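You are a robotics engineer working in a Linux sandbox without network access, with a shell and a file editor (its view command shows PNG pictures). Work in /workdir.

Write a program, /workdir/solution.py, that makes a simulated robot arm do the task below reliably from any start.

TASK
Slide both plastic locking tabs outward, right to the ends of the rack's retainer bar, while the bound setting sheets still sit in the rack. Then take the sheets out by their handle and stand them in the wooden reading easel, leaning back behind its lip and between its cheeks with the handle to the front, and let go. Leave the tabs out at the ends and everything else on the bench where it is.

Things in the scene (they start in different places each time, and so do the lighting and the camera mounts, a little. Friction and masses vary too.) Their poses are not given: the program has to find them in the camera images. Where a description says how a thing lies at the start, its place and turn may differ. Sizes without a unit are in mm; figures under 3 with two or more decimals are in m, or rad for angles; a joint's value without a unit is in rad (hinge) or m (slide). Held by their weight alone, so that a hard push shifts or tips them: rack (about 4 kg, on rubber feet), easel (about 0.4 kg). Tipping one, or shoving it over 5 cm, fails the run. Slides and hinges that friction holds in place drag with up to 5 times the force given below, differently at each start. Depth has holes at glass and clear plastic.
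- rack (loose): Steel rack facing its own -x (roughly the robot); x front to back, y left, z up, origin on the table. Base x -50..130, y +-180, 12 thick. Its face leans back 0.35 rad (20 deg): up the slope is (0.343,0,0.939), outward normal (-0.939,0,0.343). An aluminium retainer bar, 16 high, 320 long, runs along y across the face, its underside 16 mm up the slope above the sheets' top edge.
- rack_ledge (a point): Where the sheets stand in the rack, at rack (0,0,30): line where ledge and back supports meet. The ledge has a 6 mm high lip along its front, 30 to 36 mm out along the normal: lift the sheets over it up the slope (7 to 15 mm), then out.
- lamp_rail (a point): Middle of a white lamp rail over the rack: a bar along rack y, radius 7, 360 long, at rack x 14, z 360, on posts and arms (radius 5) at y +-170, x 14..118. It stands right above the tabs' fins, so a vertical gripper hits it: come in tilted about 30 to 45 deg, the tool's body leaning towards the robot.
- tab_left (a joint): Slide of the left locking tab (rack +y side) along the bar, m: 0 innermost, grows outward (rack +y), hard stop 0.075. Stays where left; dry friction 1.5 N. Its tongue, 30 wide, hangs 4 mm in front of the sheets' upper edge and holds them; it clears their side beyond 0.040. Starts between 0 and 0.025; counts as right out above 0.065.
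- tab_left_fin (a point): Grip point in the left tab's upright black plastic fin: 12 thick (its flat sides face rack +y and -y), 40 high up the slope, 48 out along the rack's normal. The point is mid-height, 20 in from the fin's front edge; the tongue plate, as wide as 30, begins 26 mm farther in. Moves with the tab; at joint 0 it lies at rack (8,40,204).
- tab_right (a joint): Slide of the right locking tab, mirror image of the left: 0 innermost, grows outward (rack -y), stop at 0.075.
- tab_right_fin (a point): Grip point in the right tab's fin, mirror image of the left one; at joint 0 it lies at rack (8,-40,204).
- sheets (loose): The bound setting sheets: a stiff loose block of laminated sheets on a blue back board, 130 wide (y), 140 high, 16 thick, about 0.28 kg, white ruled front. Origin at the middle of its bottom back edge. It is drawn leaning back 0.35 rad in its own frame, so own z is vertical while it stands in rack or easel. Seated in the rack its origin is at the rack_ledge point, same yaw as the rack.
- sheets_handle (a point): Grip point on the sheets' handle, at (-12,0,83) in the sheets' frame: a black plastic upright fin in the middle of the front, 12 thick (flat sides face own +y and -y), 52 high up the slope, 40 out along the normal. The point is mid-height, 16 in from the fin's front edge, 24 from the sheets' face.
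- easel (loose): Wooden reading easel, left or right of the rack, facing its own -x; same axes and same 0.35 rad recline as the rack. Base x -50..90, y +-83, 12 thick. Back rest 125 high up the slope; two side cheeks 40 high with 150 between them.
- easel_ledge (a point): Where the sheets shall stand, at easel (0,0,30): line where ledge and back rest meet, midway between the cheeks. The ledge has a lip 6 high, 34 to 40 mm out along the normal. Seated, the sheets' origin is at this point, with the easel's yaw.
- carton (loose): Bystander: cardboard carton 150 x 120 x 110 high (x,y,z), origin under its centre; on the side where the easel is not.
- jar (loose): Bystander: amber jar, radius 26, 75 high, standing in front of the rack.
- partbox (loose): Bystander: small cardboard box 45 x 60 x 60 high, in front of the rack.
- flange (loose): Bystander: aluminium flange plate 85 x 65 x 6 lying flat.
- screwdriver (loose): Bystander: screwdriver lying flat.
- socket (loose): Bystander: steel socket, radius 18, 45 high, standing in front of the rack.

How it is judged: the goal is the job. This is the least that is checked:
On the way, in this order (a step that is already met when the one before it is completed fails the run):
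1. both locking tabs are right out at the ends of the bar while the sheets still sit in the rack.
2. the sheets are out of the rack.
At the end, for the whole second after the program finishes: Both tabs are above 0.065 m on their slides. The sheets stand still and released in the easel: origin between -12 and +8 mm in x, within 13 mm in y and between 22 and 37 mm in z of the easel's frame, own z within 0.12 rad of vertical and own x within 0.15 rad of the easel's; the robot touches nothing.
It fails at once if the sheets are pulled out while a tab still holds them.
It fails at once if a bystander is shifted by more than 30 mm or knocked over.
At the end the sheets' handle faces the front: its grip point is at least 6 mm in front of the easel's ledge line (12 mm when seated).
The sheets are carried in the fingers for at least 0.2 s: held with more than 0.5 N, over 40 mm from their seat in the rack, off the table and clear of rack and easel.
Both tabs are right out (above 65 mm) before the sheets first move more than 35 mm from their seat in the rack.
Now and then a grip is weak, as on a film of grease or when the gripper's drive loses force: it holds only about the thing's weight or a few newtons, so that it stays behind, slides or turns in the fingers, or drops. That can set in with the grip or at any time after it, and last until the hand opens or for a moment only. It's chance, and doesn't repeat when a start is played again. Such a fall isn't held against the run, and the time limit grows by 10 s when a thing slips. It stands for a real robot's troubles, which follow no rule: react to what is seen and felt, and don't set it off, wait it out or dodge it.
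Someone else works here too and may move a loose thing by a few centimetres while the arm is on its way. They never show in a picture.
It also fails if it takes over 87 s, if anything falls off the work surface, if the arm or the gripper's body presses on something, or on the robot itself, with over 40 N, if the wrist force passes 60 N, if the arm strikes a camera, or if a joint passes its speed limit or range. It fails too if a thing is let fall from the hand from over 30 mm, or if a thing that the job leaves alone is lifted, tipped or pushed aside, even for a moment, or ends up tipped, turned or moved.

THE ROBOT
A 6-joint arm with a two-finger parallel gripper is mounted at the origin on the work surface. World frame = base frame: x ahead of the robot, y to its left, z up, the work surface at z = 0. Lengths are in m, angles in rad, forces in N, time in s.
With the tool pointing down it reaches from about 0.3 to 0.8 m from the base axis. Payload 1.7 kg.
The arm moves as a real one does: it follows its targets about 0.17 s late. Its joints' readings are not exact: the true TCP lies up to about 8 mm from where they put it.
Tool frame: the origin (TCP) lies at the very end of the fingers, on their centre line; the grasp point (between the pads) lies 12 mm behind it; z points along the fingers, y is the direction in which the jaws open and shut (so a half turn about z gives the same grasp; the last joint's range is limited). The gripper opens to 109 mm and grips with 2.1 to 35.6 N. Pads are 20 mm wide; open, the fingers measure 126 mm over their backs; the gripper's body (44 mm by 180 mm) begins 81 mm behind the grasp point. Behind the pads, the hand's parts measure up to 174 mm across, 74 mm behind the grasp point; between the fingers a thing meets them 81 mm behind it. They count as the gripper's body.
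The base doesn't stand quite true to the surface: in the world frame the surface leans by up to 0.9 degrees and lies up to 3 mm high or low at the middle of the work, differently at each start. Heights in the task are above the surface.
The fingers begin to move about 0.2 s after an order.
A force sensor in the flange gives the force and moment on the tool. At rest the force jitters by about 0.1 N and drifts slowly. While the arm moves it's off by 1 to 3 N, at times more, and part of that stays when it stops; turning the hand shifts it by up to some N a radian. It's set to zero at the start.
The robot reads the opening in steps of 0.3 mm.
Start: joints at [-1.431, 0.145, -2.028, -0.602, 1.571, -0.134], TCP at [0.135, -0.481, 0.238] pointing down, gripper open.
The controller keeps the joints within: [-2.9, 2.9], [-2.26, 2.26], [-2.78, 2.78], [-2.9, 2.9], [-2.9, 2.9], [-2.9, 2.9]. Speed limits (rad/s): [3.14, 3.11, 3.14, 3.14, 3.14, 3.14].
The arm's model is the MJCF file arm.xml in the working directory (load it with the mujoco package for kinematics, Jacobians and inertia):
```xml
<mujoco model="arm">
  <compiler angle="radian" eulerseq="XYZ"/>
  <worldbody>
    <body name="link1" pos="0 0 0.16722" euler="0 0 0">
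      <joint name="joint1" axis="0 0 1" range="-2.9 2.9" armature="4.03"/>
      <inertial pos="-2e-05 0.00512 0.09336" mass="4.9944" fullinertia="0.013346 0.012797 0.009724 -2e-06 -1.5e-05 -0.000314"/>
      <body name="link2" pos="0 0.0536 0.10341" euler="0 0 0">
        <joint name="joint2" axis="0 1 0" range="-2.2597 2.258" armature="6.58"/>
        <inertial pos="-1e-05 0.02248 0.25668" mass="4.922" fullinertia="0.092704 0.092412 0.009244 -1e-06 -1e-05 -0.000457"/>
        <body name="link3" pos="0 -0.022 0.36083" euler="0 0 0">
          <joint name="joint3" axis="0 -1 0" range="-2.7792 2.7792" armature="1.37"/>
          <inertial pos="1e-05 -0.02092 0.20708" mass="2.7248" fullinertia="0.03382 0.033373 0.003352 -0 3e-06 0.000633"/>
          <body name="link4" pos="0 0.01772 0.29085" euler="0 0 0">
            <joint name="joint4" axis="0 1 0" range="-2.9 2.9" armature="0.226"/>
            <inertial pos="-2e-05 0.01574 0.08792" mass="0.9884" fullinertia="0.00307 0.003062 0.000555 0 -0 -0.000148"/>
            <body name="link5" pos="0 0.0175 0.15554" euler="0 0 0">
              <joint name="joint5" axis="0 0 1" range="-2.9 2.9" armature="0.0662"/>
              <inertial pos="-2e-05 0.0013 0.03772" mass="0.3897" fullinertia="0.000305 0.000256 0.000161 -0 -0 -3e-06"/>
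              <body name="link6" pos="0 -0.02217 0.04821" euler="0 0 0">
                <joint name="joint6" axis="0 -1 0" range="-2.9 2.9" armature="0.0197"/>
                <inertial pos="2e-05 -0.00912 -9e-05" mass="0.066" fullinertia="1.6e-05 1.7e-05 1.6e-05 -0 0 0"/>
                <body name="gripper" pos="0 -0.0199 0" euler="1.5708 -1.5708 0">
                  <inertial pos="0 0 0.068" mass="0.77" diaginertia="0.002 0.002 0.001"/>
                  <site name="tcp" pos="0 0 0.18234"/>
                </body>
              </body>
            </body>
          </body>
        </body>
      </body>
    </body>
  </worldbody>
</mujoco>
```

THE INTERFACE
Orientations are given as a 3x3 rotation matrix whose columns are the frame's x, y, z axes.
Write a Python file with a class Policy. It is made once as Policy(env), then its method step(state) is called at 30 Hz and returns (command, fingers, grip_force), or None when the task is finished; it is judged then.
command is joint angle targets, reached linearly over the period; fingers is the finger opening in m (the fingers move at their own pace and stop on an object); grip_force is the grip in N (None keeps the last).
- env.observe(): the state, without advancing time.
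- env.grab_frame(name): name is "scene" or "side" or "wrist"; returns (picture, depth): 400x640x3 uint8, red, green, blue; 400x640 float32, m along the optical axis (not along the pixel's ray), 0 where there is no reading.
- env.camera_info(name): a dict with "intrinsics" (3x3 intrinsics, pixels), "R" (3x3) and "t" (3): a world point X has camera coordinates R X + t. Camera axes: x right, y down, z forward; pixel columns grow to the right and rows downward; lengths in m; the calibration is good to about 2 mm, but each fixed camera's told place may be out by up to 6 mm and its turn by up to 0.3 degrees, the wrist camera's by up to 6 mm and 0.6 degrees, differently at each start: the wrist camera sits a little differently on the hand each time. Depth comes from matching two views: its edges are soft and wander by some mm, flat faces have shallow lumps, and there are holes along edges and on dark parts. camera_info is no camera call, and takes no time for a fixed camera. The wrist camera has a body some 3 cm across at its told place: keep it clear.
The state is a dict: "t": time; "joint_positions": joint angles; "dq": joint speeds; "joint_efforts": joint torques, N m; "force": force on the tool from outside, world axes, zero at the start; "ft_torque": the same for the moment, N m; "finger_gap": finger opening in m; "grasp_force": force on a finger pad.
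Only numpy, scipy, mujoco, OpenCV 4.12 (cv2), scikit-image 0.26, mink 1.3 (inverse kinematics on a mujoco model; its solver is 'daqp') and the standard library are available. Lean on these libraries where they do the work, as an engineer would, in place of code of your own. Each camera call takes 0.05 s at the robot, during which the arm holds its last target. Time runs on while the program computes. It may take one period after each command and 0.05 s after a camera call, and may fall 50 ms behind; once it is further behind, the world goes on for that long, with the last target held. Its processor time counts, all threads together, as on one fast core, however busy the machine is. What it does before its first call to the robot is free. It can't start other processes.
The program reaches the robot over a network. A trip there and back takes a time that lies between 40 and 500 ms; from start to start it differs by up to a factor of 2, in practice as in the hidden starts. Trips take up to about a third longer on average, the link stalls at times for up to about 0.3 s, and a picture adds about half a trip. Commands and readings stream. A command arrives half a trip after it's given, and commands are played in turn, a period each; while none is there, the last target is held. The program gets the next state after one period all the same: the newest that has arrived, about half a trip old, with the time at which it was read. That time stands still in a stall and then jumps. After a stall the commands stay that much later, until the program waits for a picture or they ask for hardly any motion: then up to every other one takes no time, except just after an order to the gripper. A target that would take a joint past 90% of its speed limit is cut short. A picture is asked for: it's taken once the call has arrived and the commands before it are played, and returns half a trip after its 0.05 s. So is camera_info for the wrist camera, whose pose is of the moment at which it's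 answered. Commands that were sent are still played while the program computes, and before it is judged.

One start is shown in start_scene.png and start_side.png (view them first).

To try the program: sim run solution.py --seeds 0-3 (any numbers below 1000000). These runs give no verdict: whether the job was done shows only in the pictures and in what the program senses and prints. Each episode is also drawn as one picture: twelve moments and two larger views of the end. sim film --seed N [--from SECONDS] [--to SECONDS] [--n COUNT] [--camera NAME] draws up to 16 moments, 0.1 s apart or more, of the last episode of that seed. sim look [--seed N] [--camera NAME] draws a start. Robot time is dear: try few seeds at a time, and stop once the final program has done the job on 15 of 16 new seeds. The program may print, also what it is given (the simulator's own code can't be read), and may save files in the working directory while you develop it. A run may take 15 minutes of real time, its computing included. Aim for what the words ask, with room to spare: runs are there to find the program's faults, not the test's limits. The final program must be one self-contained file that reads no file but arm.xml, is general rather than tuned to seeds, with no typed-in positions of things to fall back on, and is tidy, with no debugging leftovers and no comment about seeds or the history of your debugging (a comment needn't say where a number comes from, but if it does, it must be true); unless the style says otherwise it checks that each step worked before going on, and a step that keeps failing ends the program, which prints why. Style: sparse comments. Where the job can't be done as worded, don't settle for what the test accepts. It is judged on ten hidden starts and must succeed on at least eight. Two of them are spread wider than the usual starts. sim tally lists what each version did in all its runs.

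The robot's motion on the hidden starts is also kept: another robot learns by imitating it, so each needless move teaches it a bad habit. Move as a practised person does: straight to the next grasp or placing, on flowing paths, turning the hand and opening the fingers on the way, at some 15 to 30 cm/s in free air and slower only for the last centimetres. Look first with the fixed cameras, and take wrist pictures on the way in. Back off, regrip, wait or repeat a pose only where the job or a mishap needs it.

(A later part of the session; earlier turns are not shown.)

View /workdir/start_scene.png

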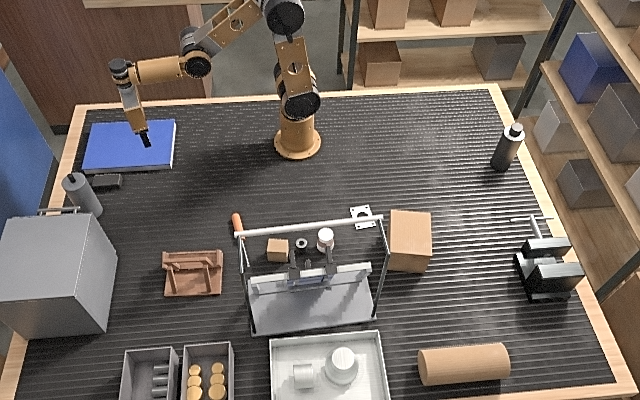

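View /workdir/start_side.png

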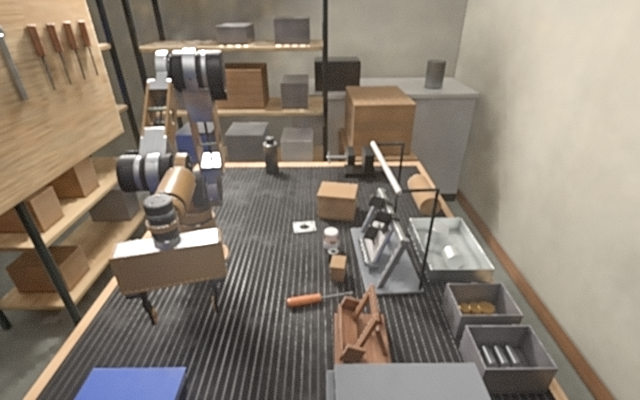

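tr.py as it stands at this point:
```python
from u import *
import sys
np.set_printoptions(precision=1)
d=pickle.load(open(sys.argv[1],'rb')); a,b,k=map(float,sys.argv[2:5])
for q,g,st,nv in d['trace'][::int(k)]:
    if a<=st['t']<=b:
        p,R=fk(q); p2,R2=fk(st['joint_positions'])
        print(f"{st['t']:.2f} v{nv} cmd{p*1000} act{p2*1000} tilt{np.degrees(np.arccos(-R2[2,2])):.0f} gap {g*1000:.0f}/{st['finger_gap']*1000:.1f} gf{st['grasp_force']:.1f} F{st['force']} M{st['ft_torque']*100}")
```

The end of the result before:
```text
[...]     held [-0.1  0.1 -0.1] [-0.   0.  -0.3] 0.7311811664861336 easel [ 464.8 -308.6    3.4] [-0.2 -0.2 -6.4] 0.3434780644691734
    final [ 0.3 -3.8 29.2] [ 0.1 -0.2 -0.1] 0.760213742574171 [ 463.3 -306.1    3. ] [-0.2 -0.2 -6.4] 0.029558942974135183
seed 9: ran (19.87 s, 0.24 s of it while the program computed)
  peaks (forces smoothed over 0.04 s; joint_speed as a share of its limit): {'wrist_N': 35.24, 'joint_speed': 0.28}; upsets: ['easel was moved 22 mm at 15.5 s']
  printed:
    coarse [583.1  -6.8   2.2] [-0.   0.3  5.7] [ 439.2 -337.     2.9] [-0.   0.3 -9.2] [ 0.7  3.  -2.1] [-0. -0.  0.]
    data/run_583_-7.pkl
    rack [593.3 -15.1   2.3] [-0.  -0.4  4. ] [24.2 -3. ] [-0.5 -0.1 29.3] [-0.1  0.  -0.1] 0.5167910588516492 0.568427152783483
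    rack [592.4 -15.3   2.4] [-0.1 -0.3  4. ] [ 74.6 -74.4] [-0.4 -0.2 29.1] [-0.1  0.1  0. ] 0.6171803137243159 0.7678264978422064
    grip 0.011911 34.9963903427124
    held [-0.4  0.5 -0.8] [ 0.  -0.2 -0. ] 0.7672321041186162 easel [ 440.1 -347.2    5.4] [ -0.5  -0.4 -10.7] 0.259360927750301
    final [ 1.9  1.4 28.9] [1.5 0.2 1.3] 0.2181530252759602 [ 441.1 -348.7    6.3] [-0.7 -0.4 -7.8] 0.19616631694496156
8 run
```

```bash
cd /workdir; for r in 472_-103 560_89 583_-7; do echo $r; python tr.py data/run_$r.pkl 14.2 17.4 4; done; echo; python tr.py data/run_591_3.pkl 11.5 15.5 2;  echo; python tr.py data/run_461_39.pkl 11.5 15.5 3; ls pics
```

```text
472_-103
14.23 v4 cmd[ 369.1 -316.4  175.6] act[ 370.2 -303.4  179.1] tilt23 gap 0/11.9 gf35.0 F[-1.4  2.4 -2.2] M[-5.2 53.6 -6.5]
14.37 v4 cmd[ 369.1 -316.4  175.6] act[ 369.  -312.6  177.6] tilt23 gap 0/11.9 gf35.0 F[-0.7  2.5 -2.2] M[-5.3 50.5 -5.7]
14.88 v5 cmd[ 369.2 -319.4  175.5] act[ 369.1 -316.1  175.7] tilt23 gap 0/11.9 gf35.0 F[-0.9  3.2 -2.2] M[ 0.  50.9 -0.7]
15.00 v5 cmd[ 370.1 -333.1  174.9] act[ 369.1 -316.3  175.6] tilt23 gap 0/11.9 gf35.0 F[-0.9  3.4 -2.1] M[ 1.1 53.2 -2.2]
15.14 v5 cmd[ 372.1 -361.   173.4] act[ 369.1 -317.1  175.6] tilt23 gap 0/11.9 gf35.0 F[-0.9  3.6 -1.8] M[ 2.9 51.6 -0.4]
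15.28 v5 cmd[ 375.8 -396.2  170.8] act[ 369.7 -323.6  175.5] tilt23 gap 0/11.9 gf35.0 F[-1.6  4.  -2.1] M[ 8.8 51.4  0.9]
15.40 v5 cmd[ 381.3 -425.6  167. ] act[ 370.7 -338.   174.9] tilt23 gap 0/11.9 gf35.0 F[-1.1  3.8 -1.6] M[ 9.8 52.6  1.7]
15.54 v5 cmd[ 390.1 -440.7  160.8] act[ 373.1 -366.1  173.4] tilt23 gap 0/11.9 gf35.0 F[-1.4  3.4 -2.3] M[ 6.8 50.8 -0.9]
15.67 v5 cmd[ 401.6 -446.8  147.1] act[ 376.5 -397.3  170.9] tilt23 gap 0/11.9 gf35.0 F[-0.2  3.3 -1.8] M[-0.5 52.  -3. ]
15.81 v5 cmd[ 406.  -448.1  131.7] act[ 382.  -426.1  166.2] tilt24 gap 0/11.9 gf35.0 F[-1.2  2.9 -1.4] M[ -2.1  53.4 -10.1]
15.94 v5 cmd[ 406.6 -448.1  119. ] act[ 390.1 -441.7  158.7] tilt24 gap 0/11.9 gf35.0 F[-0.1  2.7 -0.7] M[-3.6 48.5 -8. ]
16.08 v5 cmd[ 406.1 -447.9  109.9] act[ 398.8 -447.6  142.4] tilt23 gap 0/11.9 gf35.0 F[-0.7  2.9 -1.6] M[ 1.7 49.  -4.3]
16.22 v5 cmd[ 405.5 -447.8  104. ] act[ 402.7 -448.7  126.9] tilt23 gap 0/11.9 gf35.0 F[-0.8  2.3 -2. ] M[ 2.5 51.7 -1.9]
16.34 v5 cmd[ 405.1 -447.7  101.1] act[ 403.8 -449.   116.1] tilt23 gap 0/11.9 gf35.0 F[-0.6  2.4 -1.6] M[ 4.5 54.6 -3.4]
16.48 v5 cmd[ 405.  -447.7  100.3] act[ 406.  -450.1  111.7] tilt24 gap 0/11.9 gf35.0 F[ 0.4  3.5 11.8] M[ 18.9 -78.5   4.6]
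16.58 v5 cmd[ 405.  -447.7  100.3] act[ 407.6 -450.9  110.8] tilt24 gap 0/11.9 gf35.0 F[ 1.7  4.2 16.5] M[  36.2 -157.7    1.9]
16.74 v5 cmd[ 405.  -447.7  100.3] act[ 406.8 -450.5  105.3] tilt24 gap 30/11.9 gf35.1 F[ 0.4  3.4 10.8] M[ 38.1 -92.7  -3. ]
16.79 v5 cmd[ 405.  -447.7  100.3] act[ 407.  -450.5  105.2] tilt24 gap 30/11.9 gf35.1 F[ 0.4  3.3 11.6] M[  37.8 -103.1   -1.5]
17.00 v5 cmd[ 404.6 -447.6  100.9] act[ 407.1 -450.6  105.1] tilt24 gap 30/11.9 gf35.1 F[ 0.3  3.9 11.4] M[  52.7 -101.     2.7]
17.15 v5 cmd[ 400.6 -447.   107. ] act[ 406.3 -450.3  103.5] tilt24 gap 30/21.6 gf0.0 F[-1.1  2.8  1. ] M[-0.7 23.1 -3.1]
17.27 v5 cmd[ 391.3 -445.6  121.2] act[ 405.6 -449.3  101.8] tilt24 gap 30/29.4 gf0.0 F[-0.8  2.8  0.7] M[ 2.4 25.4 -2.1]
560_89
14.28 v4 cmd[ 438.4 -157.   181.7] act[467.6 -59.  185.4] tilt23 gap 0/11.9 gf35.0 F[8.8 1.5 0.3] M[ 0.7 42.2 -8.6]
14.40 v4 cmd[ 432.7 -175.2  181.4] act[459.3 -90.3 184.9] tilt23 gap 0/11.9 gf35.0 F[ 8.7  1.5 -0.2] M[  4.8  40.7 -11. ]
14.56 v4 cmd[ 430.8 -181.   181.3] act[ 447.3 -131.5  184.1] tilt23 gap 0/11.9 gf35.0 F[7.7 1.4 0.2] M[  0.8  41.4 -11. ]
14.69 v4 cmd[ 430.7 -181.5  181.2] act[ 437.4 -158.3  182.5] tilt23 gap 0/11.9 gf35.0 F[ 7.8 -0.7 -0.2] M[  0.6  45.8 -13.5]
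14.75 v4 cmd[ 430.7 -181.5  181.2] act[ 434.  -166.1  181.7] tilt23 gap 0/11.9 gf35.0 F[ 7.6  0.3 -0.9] M[  1.4  46.  -13. ]
14.95 v5 cmd[ 430.6 -181.7  181.2] act[ 430.7 -178.8  181.5] tilt23 gap 0/11.9 gf35.0 F[ 7.5  0.4 -0.1] M[  4.7  41.4 -10.9]
15.37 v5 cmd[ 430.4 -186.6  181. ] act[ 430.8 -181.2  181.7] tilt23 gap 0/11.9 gf35.0 F[ 7.7  0.6 -0.3] M[ 6.9 43.1 -9.3]
15.52 v5 cmd[ 429.9 -204.   180. ] act[ 430.7 -181.6  181.8] tilt23 gap 0/11.9 gf35.0 F[ 7.7  0.8 -0.1] M[ 8.6 41.2 -8.9]
15.66 v5 cmd[ 429.5 -235.   177.9] act[ 430.7 -185.1  181.9] tilt23 gap 0/11.9 gf35.0 F[ 8.   1.3 -0.3] M[14.8 41.2 -5.3]
15.78 v5 cmd[ 430.8 -269.5  174.5] act[ 430.6 -196.8  181.9] tilt23 gap 0/11.9 gf35.0 F[ 8.5  0.5 -0.5] M[13.3 40.4 -7.1]
15.92 v5 cmd[ 435.2 -293.2  170. ] act[ 430.3 -221.2  179.9] tilt23 gap 0/11.9 gf35.0 F[8.4 0.9 0.4] M[13.1 43.3 -7.4]
16.04 v5 cmd[ 445.6 -303.3  161.4] act[ 430.7 -252.   177.5] tilt23 gap 0/11.9 gf35.0 F[ 7.1 -0.6  0.2] M[  6.4  42.4 -10.2]
16.18 v5 cmd[ 455.  -307.1  146. ] act[ 433.2 -282.9  173.6] tilt23 gap 0/11.9 gf35.0 F[ 7.7 -0.1 -0.5] M[ -0.   41.5 -14.6]
16.32 v5 cmd[ 457.3 -307.6  131.4] act[ 439.4 -298.8  168.3] tilt23 gap 0/11.9 gf35.0 F[ 7.2 -0.4  0.5] M[  2.7  40.4 -11.5]
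16.43 v5 cmd[ 457.2 -307.6  120. ] act[ 446.1 -305.7  157.6] tilt23 gap 0/11.9 gf35.0 F[ 7.1  0.1 -1. ] M[ 4.1 43.8 -9.9]
16.57 v5 cmd[ 456.5 -307.6  112. ] act[ 452.7 -309.2  140.9] tilt23 gap 0/11.9 gf35.0 F[ 7.5 -0.4 -0.1] M[15.9 36.9 -6.7]
16.73 v5 cmd[ 455.9 -307.5  107.5] act[ 454.5 -309.7  124.5] tilt23 gap 0/11.9 gf35.0 F[6.1 0.8 1.2] M[ 9.8 55.6 -8.3]
16.84 v5 cmd[ 455.6 -307.5  105.2] act[ 454.8 -309.8  116.4] tilt23 gap 0/11.9 gf35.0 F[6.1 0.2 0.9] M[ 6.8 51.7 -7.5]
16.99 v5 cmd[ 455.6 -307.5  105. ] act[ 455.6 -309.   109.9] tilt23 gap 0/11.9 gf35.0 F[6.3 0.2 0.9] M[ 7.4 49.2 -8.1]
17.12 v5 cmd[ 455.6 -307.5  105. ] act[ 456.  -308.6  107.2] tilt23 gap 30/11.9 gf35.0 F[6.2 1.  1.3] M[10.  50.7 -9.6]
17.26 v5 cmd[ 455.6 -307.5  105. ] act[ 456.2 -308.4  106.1] tilt23 gap 30/11.9 gf35.0 F[6.  0.9 1. ] M[  7.6  52.7 -10.6]
17.38 v5 cmd[ 455.6 -307.5  105. ] act[ 456.3 -308.4  106. ] tilt23 gap 30/11.9 gf35.0 F[6.3 0.1 0.7] M[  4.6  53.6 -12.1]
583_-7
14.22 v4 cmd[ 398.9 -223.9  182.5] act[ 427.5 -195.   182.7] tilt23 gap 0/11.9 gf35.0 F[-2.9  4.3 -1.5] M[ 0.3 50.5 -5.2]
14.35 v4 cmd[ 398.9 -223.9  182.5] act[ 410.9 -211.6  182.5] tilt22 gap 0/11.9 gf35.0 F[-2.1  4.2 -1.8] M[ 0.2 52.9 -6.5]
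14.49 v4 cmd[ 398.9 -223.9  182.5] act[ 401.9 -220.8  182.6] tilt23 gap 0/11.9 gf35.0 F[-2.3  4.1 -1.9] M[ 4.4 50.5 -5.5]
14.90 v5 cmd[ 399.  -227.   182.4] act[ 399.2 -223.5  182.6] tilt23 gap 0/11.9 gf35.0 F[-1.7  4.6 -1.4] M[ 8.  49.7 -3.7]
15.03 v5 cmd[ 399.6 -240.7  181.8] act[ 399.1 -223.8  182.6] tilt23 gap 0/11.9 gf35.0 F[-1.6  4.7 -1.6] M[ 9.  47.9 -3.9]
15.16 v5 cmd[ 401.2 -268.7  180.2] act[ 398.6 -224.7  182.7] tilt23 gap 0/11.9 gf35.0 F[-1.5  4.5 -1.6] M[ 8.9 45.6 -3.4]
15.31 v5 cmd[ 404.6 -303.1  177.2] act[ 399.1 -233.2  184.5] tilt23 gap 0/11.9 gf35.0 F[-1.7  5.7 -1.8] M[15.8 45.3 -2.1]
15.44 v5 cmd[ 410.4 -328.4  172.8] act[ 400.7 -254.4  183.1] tilt23 gap 0/11.9 gf35.0 F[-2.   5.3 -2.6] M[16.5 47.6 -0.6]
15.58 v5 cmd[ 421.  -339.8  164.1] act[ 403.4 -287.7  180.6] tilt23 gap 0/11.9 gf35.0 F[-2.7  4.8 -1. ] M[ 7.4 47.9 -3.4]
15.71 v5 cmd[ 430.3 -344.4  148.8] act[ 407.3 -315.6  177.3] tilt23 gap 0/11.9 gf35.0 F[-2.2  3.9 -1.9] M[ 4.7 49.7 -8.5]
15.84 v5 cmd[ 432.7 -345.2  134.1] act[ 415.  -334.3  171.4] tilt23 gap 0/11.9 gf35.0 F[-2.3  3.6 -0.4] M[ 2.5 42.8 -6.8]
15.98 v5 cmd[ 432.6 -345.3  122.8] act[ 423.6 -343.8  156.2] tilt23 gap 0/11.9 gf35.0 F[-1.5  4.3 -1.6] M[ 6.2 44.6 -3.8]
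16.12 v5 cmd[ 431.9 -345.2  114.7] act[ 429.3 -347.   142. ] tilt23 gap 0/11.9 gf35.8 F[-7.6  4.3 15.7] M[ 65.2 -12.5 -18.7]
16.23 v5 cmd[ 431.4 -345.1  110.2] act[ 432.6 -350.6  135.8] tilt24 gap 0/13.6 gf37.2 F[-5.3  1.  22.2] M[ 34.7 -82.9 -33.6]
16.38 v5 cmd[ 431.1 -345.1  107.9] act[ 433.4 -351.5  127.2] tilt24 gap 0/16.6 gf40.2 F[-4.3  0.  25.4] M[  34.1 -136.3  -47.9]
16.51 v5 cmd[ 431.  -345.1  107.7] act[ 433.7 -351.5  121.7] tilt24 gap 0/18.6 gf43.6 F[-5.5 -1.7 29.2] M[  46.2 -177.2  -61.4]
16.65 v5 cmd[ 431.  -345.1  107.7] act[ 433.9 -351.4  118.8] tilt25 gap 30/19.7 gf42.8 F[-6.  -1.6 29.4] M[  50.4 -168.4  -58.5]
16.77 v5 cmd[ 431.  -345.1  107.7] act[ 434.1 -351.6  118.5] tilt25 gap 30/19.9 gf43.5 F[-9.1  1.  35.5] M[  93.8 -141.2  -32. ]
16.91 v5 cmd[ 431.  -345.1  107.7] act[ 434.1 -351.7  118.5] tilt25 gap 30/19.9 gf43.6 F[-9.3  1.7 35. ] M[ 105.7 -135.4  -26.6]
17.05 v5 cmd[ 429.4 -344.7  110.2] act[ 432.6 -350.7  115.1] tilt24 gap 30/25.2 gf0.0 F[-2.2  4.8  0.5] M[ 9.2 22.8 -2.8]
17.18 v5 cmd[ 422.3 -343.3  120.9] act[ 431.2 -349.2  110.9] tilt24 gap 30/29.6 gf0.0 F[-1.9  4.2  0.7] M[ 6.8 26.  -5.2]
17.32 v5 cmd[ 412.2 -341.2  136.2] act[ 430.1 -346.9  108.6] tilt23 gap 30/29.9 gf0.0 F[-1.7  3.4  0.4] M[ 7.  23.6 -0.5]

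11.55 v4 cmd[600.8  -0.8 106. ] act[600.8  -0.8 106.4] tilt23 gap 0/18.0 gf0.0 F[ 4.2 -1.8  0.6] M[-2.6 11.3  2.4]
11.62 v4 cmd[600.8  -0.8 106. ] act[600.8  -0.8 106.3] tilt23 gap 0/11.9 gf35.0 F[ 2.  -0.9  1.9] M[13.9 35.6 -0.9]
11.68 v4 cmd[600.8  -0.8 106. ] act[600.8  -0.8 106.4] tilt23 gap 0/11.9 gf35.0 F[ 1.8 -1.   2.4] M[ 6.9 40.6 -2.1]
11.75 v4 cmd[600.8  -0.8 106. ] act[600.8  -0.8 106.4] tilt23 gap 0/11.9 gf35.0 F[ 1.5 -0.9  2.7] M[ 6.1 41.5 -2.8]
11.81 v4 cmd[600.8  -0.8 106. ] act[600.9  -0.8 106.3] tilt23 gap 0/11.9 gf20.4 F[ 3.4 -1.1  2.3] M[ 5.6 14.2 -2.2]
11.88 v4 cmd[600.8  -0.8 106. ] act[600.9  -0.8 106.3] tilt23 gap 0/11.9 gf15.6 F[ 3.  -1.2  1.5] M[ 3.2 21.8 -2.7]
11.95 v4 cmd[600.9  -0.8 106.4] act[601.   -0.8 106.3] tilt23 gap 0/11.9 gf15.5 F[ 3.4 -1.3  1.7] M[ 3.1 15.7 -4.5]
12.01 v4 cmd[601.1  -0.9 107.6] act[601.   -0.8 106.2] tilt23 gap 0/11.9 gf15.4 F[ 3.5 -1.3  1.7] M[ 3.3 15.4 -2.1]
12.07 v4 cmd[601.4  -0.9 109.3] act[601.   -0.8 106.2] tilt23 gap 0/11.9 gf15.4 F[ 3.4 -1.3  1.8] M[ 1.8 14.6 -4. ]
12.13 v4 cmd[601.6  -0.9 111.3] act[601.   -0.8 106.2] tilt23 gap 0/11.9 gf15.4 F[ 3.4 -1.4  1.9] M[ 1.8 14.8 -4.1]
12.22 v4 cmd[601.5  -0.9 114.1] act[601.   -0.8 106.2] tilt23 gap 0/11.9 gf15.4 F[ 3.3 -1.1  1.7] M[ 4.2 21.  -3.5]
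12.27 v4 cmd[600.6  -0.8 117. ] act[601.   -0.8 106.2] tilt23 gap 0/11.9 gf15.4 F[ 3.1 -1.3  1.3] M[ 3.6 24.2 -3.2]
12.30 v4 cmd[598.6  -0.5 119.4] act[601.   -0.8 106.3] tilt23 gap 0/11.9 gf15.4 F[ 3.1 -1.6 -0.3] M[ 2.  35.  -4.5]
12.42 v4 cmd[595.6  -0.1 121.1] act[600.7  -0.8 107.4] tilt23 gap 0/11.9 gf15.4 F[ 4.3 -1.9 -1.5] M[ 0.8 14.2  2.2]
12.47 v4 cmd[592.    0.4 122.8] act[601.   -0.8 109.5] tilt23 gap 0/11.9 gf15.4 F[ 4.4 -2.  -1.3] M[ 1.  16.3  3. ]
12.54 v4 cmd[587.8   1.  125.2] act[601.7  -0.9 113.7] tilt23 gap 0/11.9 gf15.4 F[ 4.6 -2.4 -1.3] M[-0.6 15.7  2. ]
12.60 v4 cmd[583.3   1.6 129.2] act[602.3  -1.  116.8] tilt23 gap 0/11.9 gf15.4 F[ 4.6 -1.6 -1.4] M[-1.2 15.   0.8]
12.68 v4 cmd[578.4   2.2 135.3] act[601.3  -0.9 120.4] tilt23 gap 0/11.9 gf15.4 F[ 6.  -1.7 -1. ] M[1.6 4.1 5.6]
12.73 v4 cmd[572.9   3.  143.5] act[599.   -0.8 121.5] tilt23 gap 0/11.9 gf15.4 F[ 5.3 -1.6 -1.1] M[3.7 4.7 4.2]
12.81 v4 cmd[566.3   4.3 153.8] act[594.3  -0.3 122.1] tilt23 gap 0/11.9 gf15.4 F[ 5.6 -1.9 -0.7] M[6.6 3.4 5.1]
12.86 v4 cmd[558.5   7.5 164.6] act[590.7   0.  122.5] tilt23 gap 0/11.9 gf15.4 F[ 5.1 -1.5 -1.2] M[4.2 7.5 4.3]
12.94 v4 cmd[550.5  13.  173.5] act[584.8   0.6 125.5] tilt22 gap 0/11.9 gf15.4 F[ 4.9 -2.5 -1.8] M[0.5 7.4 1.9]
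13.02 v4 cmd[543.1  20.7 179.6] act[579.8   1.1 132.3] tilt23 gap 0/11.9 gf15.4 F[ 5.1 -1.3 -1.3] M[0.7 9.2 1.1]
13.07 v4 cmd[537.6  30.4 183.5] act[576.6   1.5 139. ] tilt23 gap 0/11.9 gf15.4 F[ 5.2 -1.7 -0.8] M[-1.1  7.8  2.9]
13.14 v4 cmd[534.7  42.8 186.1] act[570.    2.2 149.3] tilt23 gap 0/10.5 gf15.3 F[ 5.3 -2.3 -1.8] M[-7.3  5.4  1.1]
13.22 v4 cmd[534.1  57.4 187.4] act[562.5   4.8 161.3] tilt23 gap 0/2.2 gf0.0 F[ 4.7 -1.9 -0.4] M[-6.7  7.   0.5]
13.28 v4 cmd[534.   72.  187.8] act[556.3   8.6 170.3] tilt23 gap 0/0.6 gf0.0 F[ 4.1 -1.8  0.8] M[-5.4  9.7  1.3]
13.35 v4 cmd[531.5  86.8 187.6] act[548.5  16.  179.4] tilt23 gap 0/0.6 gf0.0 F[ 2.7 -1.8  1.4] M[-5.8 10.6  1.1]
13.42 v4 cmd[526.2 103.2 187.3] act[542.8  24.8 184.8] tilt23 gap 0/0.6 gf0.0 F[ 3.9 -1.7  0.9] M[-3.8 12.   2.6]
13.46 v4 cmd[519.2 120.2 186.9] act[540.2  31.5 187.1] tilt23 gap 0/0.6 gf0.0 F[ 4.3 -2.5  1. ] M[-7.1 13.5  0.9]
13.55 v4 cmd[511.3 137.1 186.5] act[536.9  49.2 189.8] tilt23 gap 0/0.6 gf0.0 F[ 4.5 -2.5  1. ] M[-2.9  9.3  2.5]
13.61 v4 cmd[503.  153.7 186.1] act[534.6  61.6 189.5] tilt23 gap 0/0.6 gf0.0 F[ 4.4 -1.6 -0.4] M[-3.   9.1  1.9]
13.68 v4 cmd[494.4 170.1 185.6] act[531.5  78.2 188.8] tilt23 gap 0/0.6 gf0.0 F[ 3.6 -1.3  0.3] M[-4.8  8.7  2. ]
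13.74 v4 cmd[485.5 186.3 185.1] act[528.9  92.1 189.4] tilt23 gap 0/0.6 gf0.0 F[ 4.3 -2.9  0.4] M[-5.5  5.4  2.1]
13.82 v4 cmd[476.6 202.1 184.7] act[523.1 110.7 189.4] tilt23 gap 0/0.6 gf0.0 F[ 5.2 -2.7  0.1] M[-4.2  5.9  0.9]
13.88 v4 cmd[468.6 216.  184.2] act[516.8 125.4 188.6] tilt23 gap 0/0.6 gf0.0 F[ 4.5 -1.9 -0.4] M[-4.4  9.1  3. ]
13.94 v4 cmd[462.1 227.1 183.9] act[508.8 142.1 187.6] tilt23 gap 0/0.6 gf0.0 F[ 4.5 -2.4 -0. ] M[-4.8  8.2  3. ]
14.01 v4 cmd[457.4 235.  183.6] act[500.3 158.6 186.8] tilt23 gap 0/0.6 gf0.0 F[ 4.1 -1.3  1.4] M[-4.6  8.8  3.6]
14.07 v4 cmd[454.6 239.6 183.5] act[491.7 175.  186.3] tilt23 gap 0/0.6 gf0.0 F[ 5.9 -0.6 -0.1] M[-3.1  6.8  3.8]
14.14 v4 cmd[453.2 242.  183.4] act[483.2 190.9 186. ] tilt23 gap 0/0.6 gf0.0 F[ 5.6 -0.9  0.3] M[-4.5  9.6  3.1]
14.22 v4 cmd[452.7 242.8 183.4] act[474.3 207.2 186.1] tilt23 gap 0/0.6 gf0.0 F[ 4.7 -1.8  0.2] M[-2.3 10.6  4.8]
14.28 v4 cmd[452.7 242.9 183.4] act[467.5 219.4 186.4] tilt23 gap 0/0.6 gf0.0 F[ 4.3 -2.1 -0.2] M[-2.8  9.8  4.5]
14.34 v4 cmd[452.7 242.9 183.4] act[462.9 227.8 186.6] tilt23 gap 0/0.6 gf0.0 F[ 3.9 -2.   0.1] M[-2.1  9.9  2.7]
14.42 v4 cmd[452.7 242.9 183.4] act[458.3 235.1 186. ] tilt23 gap 0/0.6 gf0.0 F[ 5.3 -1.8  0.7] M[-2.8 10.4  5.1]
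14.48 v4 cmd[452.7 242.9 183.4] act[455.8 238.8 185.3] tilt23 gap 0/0.6 gf0.0 F[ 5.1 -2.   1.1] M[-3.6  7.8  3.4]
14.54 v4 cmd[452.7 242.9 183.4] act[454.6 240.6 185. ] tilt23 gap 0/0.6 gf0.0 F[ 4.6 -2.   0.7] M[-5.1  9.   3. ]
14.85 v5 cmd[452.9 243.5 183.4] act[453.2 242.4 184.4] tilt23 gap 0/0.6 gf0.0 F[ 5.1 -2.4  0.7] M[-8.3  5.9  1.9]
14.92 v5 cmd[453.6 245.8 183.3] act[453.1 242.5 184.3] tilt23 gap 0/0.6 gf0.0 F[ 5.3 -2.2  0.6] M[-7.   7.2  3.7]
14.98 v5 cmd[455.1 250.5 183.1] act[453.  242.6 184.3] tilt23 gap 0/0.6 gf0.0 F[ 5.4 -2.3  0.5] M[-7.9  7.4  4.1]
15.05 v5 cmd[457.8 258.8 182.7] act[452.9 242.8 184.2] tilt23 gap 0/0.6 gf0.0 F[ 5.3 -2.6  0.4] M[-8.2  7.   4.8]
15.12 v5 cmd[461.7 270.6 182.1] act[452.4 243.1 183.7] tilt23 gap 0/0.6 gf0.0 F[ 5.2 -2.1  0.6] M[-6.3  4.9  2.5]
15.18 v5 cmd[466.8 285.4 181.2] act[451.8 244.3 182.9] tilt22 gap 0/0.6 gf0.0 F[ 4.4 -2.8 -0.1] M[-9.6  8.4  1.7]
15.26 v5 cmd[472.9 301.9 180. ] act[453.4 248.9 182.8] tilt22 gap 0/0.6 gf0.0 F[ 5.1 -3.1  0.9] M[-8.2  8.   1. ]
15.32 v5 cmd[479.3 317.9 178.4] act[456.  255.2 182.8] tilt22 gap 0/0.6 gf0.0 F[ 5.4 -2.6  0.5] M[-10.2   9.    0.6]
15.38 v5 cmd[485.6 331.5 176.4] act[459.6 265.1 182.4] tilt22 gap 0/0.6 gf0.0 F[ 5.5 -2.4  0.5] M[-9.6  9.8  1.9]
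15.45 v5 cmd[491.5 341.4 174. ] act[464.1 277.9 181.6] tilt22 gap 0/0.6 gf0.0 F[ 4.7 -1.9  1.2] M[-7.9  7.2  1.4]

11.65 v4 cmd[475.7  27.1 105.4] act[475.8  27.  106. ] tilt24 gap 0/24.7 gf0.0 F[-4.9  1.8 -0.5] M[ 4.5 33.1  7.4]
11.74 v4 cmd[475.7  27.1 105.4] act[475.8  26.9 106. ] tilt24 gap 0/11.9 gf13.6 F[-6.1 -3.6 -0. ] M[-38.5  36.8 -19.3]
11.82 v4 cmd[475.7  27.1 105.4] act[475.9  27.1 105.9] tilt24 gap 0/11.9 gf35.0 F[-6.2  2.1  2.1] M[15.1 38.8  2.8]
11.93 v4 cmd[475.7  27.1 105.4] act[475.9  27.1 105.9] tilt24 gap 0/11.9 gf35.0 F[-6.4  2.2  3. ] M[14.6 38.5  3. ]
12.05 v4 cmd[475.7  27.1 105.5] act[475.8  27.1 105.7] tilt24 gap 0/11.9 gf16.7 F[-5.   2.2  0.9] M[20.6 24.   3.6]
12.12 v4 cmd[476.   27.  107.1] act[475.8  27.1 105.7] tilt24 gap 0/11.9 gf16.7 F[-5.   2.2  1.2] M[18.8 23.8  3.9]
12.24 v4 cmd[476.2  27.  109.7] act[475.7  27.1 105.6] tilt24 gap 0/11.9 gf16.6 F[-4.9  2.2  1. ] M[19.2 23.8  5.6]
12.35 v4 cmd[476.1  26.9 113.8] act[475.7  27.1 105.6] tilt24 gap 0/11.9 gf16.6 F[-4.9  2.   1. ] M[21.3 24.1  4.9]
12.42 v4 cmd[474.3  27.  118. ] act[475.7  27.1 105.5] tilt24 gap 0/11.9 gf16.6 F[-4.5  2.2  1.3] M[21.8 17.8  6.3]
12.54 v4 cmd[470.1  27.3 120.7] act[475.4  27.1 106.4] tilt23 gap 0/11.9 gf16.6 F[-5.1  1.8 -2.6] M[ 8.7 42.5  4.6]
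12.65 v4 cmd[464.3  27.8 123.4] act[476.7  27.  112. ] tilt24 gap 0/11.9 gf16.6 F[-4.9  2.7 -2.3] M[ 9.6 42.7  5.5]
12.74 v4 cmd[457.6  28.4 128.7] act[476.7  27.  117.7] tilt24 gap 0/11.9 gf16.6 F[-3.8  2.2 -2. ] M[ 9.7 32.9  5.5]
12.84 v4 cmd[449.9  28.9 138.5] act[472.7  27.4 121. ] tilt24 gap 0/11.9 gf35.0 F[-4.   2.4 -1.2] M[ 9.6 22.4  1.4]
12.94 v4 cmd[440.3  30.1 153.1] act[467.2  28.  122.8] tilt23 gap 0/11.9 gf35.0 F[-2.   1.8  2.4] M[  5.3 -74.5   2.2]
13.05 v4 cmd[428.3  34.9 168.5] act[458.8  28.8 125.3] tilt23 gap 0/11.9 gf35.0 F[ 1.7  1.5 -7.4] M[ -6.2 -84.4   3.8]
13.15 v4 cmd[417.4  43.8 178.1] act[451.3  29.5 134.6] tilt23 gap 0/11.9 gf35.0 F[-5.   2.2 -3.1] M[ 4.9 54.1  7.7]
13.25 v4 cmd[409.   57.8 183.7] act[442.   30.4 147.1] tilt23 gap 0/11.9 gf35.0 F[-4.6  2.1 -3.4] M[ 2.4 55.9  4.3]
13.35 v4 cmd[405.7  78.7 186.8] act[431.4  33.8 161.7] tilt23 gap 0/11.9 gf35.0 F[-4.1  0.7 -2.1] M[ 2.  53.8  5.7]
13.45 v4 cmd[404.6 103.5 187.4] act[421.   41.5 173.3] tilt22 gap 0/11.9 gf35.0 F[-4.3  1.2 -2.7] M[ 1.2 56.5  4.9]
13.54 v4 cmd[399.2 129.9 186.6] act[413.9  52.8 182.9] tilt22 gap 0/11.9 gf35.0 F[-4.9  0.5 -3.9] M[ 0.7 54.6  4.2]
13.64 v4 cmd[391.2 156.5 185.4] act[409.6  70.9 189.7] tilt22 gap 0/11.9 gf35.0 F[-4.8  0.7 -0.5] M[-0.5 33.7  6.5]
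13.73 v4 cmd[382.1 182.8 183.9] act[405.6  91.7 188.9] tilt23 gap 0/11.9 gf35.0 F[-4.5  0.8 -2.8] M[ 3.2 48.1  4.1]
13.84 v4 cmd[372.3 208.8 182.4] act[398.  118.7 184.7] tilt22 gap 0/11.9 gf35.0 F[-5.4  1.5 -4.4] M[ 4.5 60.9  6.1]
13.93 v4 cmd[363.1 232.1 181. ] act[392.3 142.8 185. ] tilt23 gap 0/11.9 gf35.0 F[-4.9  2.1 -3.7] M[ 6.2 56.4  7.1]
14.05 v4 cmd[356.3 248.8 180. ] act[383.1 173.5 184.7] tilt23 gap 0/11.9 gf35.0 F[-5.5  1.  -3.1] M[ 3.5 56.1  6.8]
14.14 v4 cmd[352.6 257.7 179.4] act[374.5 197.2 183.2] tilt23 gap 0/11.9 gf35.0 F[-5.4  2.1 -2. ] M[ 6.  56.8  7.8]
14.25 v4 cmd[351.3 260.8 179.2] act[364.5 222.9 181.8] tilt23 gap 0/11.9 gf35.0 F[-5.8  1.6 -2.7] M[ 9.2 59.9 10.5]
14.34 v4 cmd[351.1 261.1 179.2] act[357.6 239.9 181. ] tilt23 gap 0/11.9 gf35.0 F[-5.5  2.1 -3.1] M[10.  58.8 11.8]
14.45 v4 cmd[351.1 261.1 179.2] act[352.3 252.5 180.5] tilt23 gap 0/11.9 gf35.0 F[-5.7  2.2 -3.9] M[ 6.8 60.7 10.7]
14.54 v4 cmd[351.1 261.1 179.2] act[350.9 257.6 180.4] tilt23 gap 0/11.9 gf35.0 F[-5.4  2.  -3. ] M[ 5.6 58.3 10.7]
14.64 v5 cmd[351.2 261.3 179.2] act[350.8 259.5 179.8] tilt23 gap 0/11.9 gf35.0 F[-5.5  1.8 -3.3] M[ 2.9 58.4  9. ]
14.94 v5 cmd[351.9 264.  179.4] act[351.2 260.6 179.1] tilt23 gap 0/11.9 gf35.0 F[-5.1  1.4 -2.7] M[ 2.  56.4  8.5]
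15.07 v5 cmd[354.2 272.4 180. ] act[351.2 260.9 179.1] tilt23 gap 0/11.9 gf35.0 F[-5.2  1.5 -2.9] M[ 3.2 57.1  7.3]
15.17 v5 cmd[358.8 288.7 181.1] act[351.2 261.4 178.8] tilt23 gap 0/11.9 gf35.0 F[-5.3  1.6 -2.8] M[-0.9 56.2  7.1]
15.22 v5 cmd[365.9 311.5 182.2] act[351.4 262.4 178.1] tilt23 gap 0/11.9 gf35.0 F[-5.1  1.2 -2.6] M[-2.  56.9  6.7]
15.35 v5 cmd[374.4 334.4 182.5] act[353.3 270.4 176. ] tilt22 gap 0/11.9 gf35.0 F[-5.8  0.7 -2.8] M[-2.4 60.7  5.7]
15.46 v5 cmd[382.9 350.1 181. ] act[357.1 283.2 177.3] tilt22 gap 0/11.9 gf35.0 F[-5.2  1.8 -2.7] M[-0.3 54.1  5.7]
all_scene.png
all_side.png
d0.png
e0a.png
e0b.png
film_16_0.png
film_16_1.png
film_17_1.png
film_25_2.png
film_25_3.png
film_25_4.png
film_25_5.png
film_25_6.png
film_25_7.png
film_25_8.png
film_25_9.png
h.png
part_0_0.png
part_1_0.png
z.png
```

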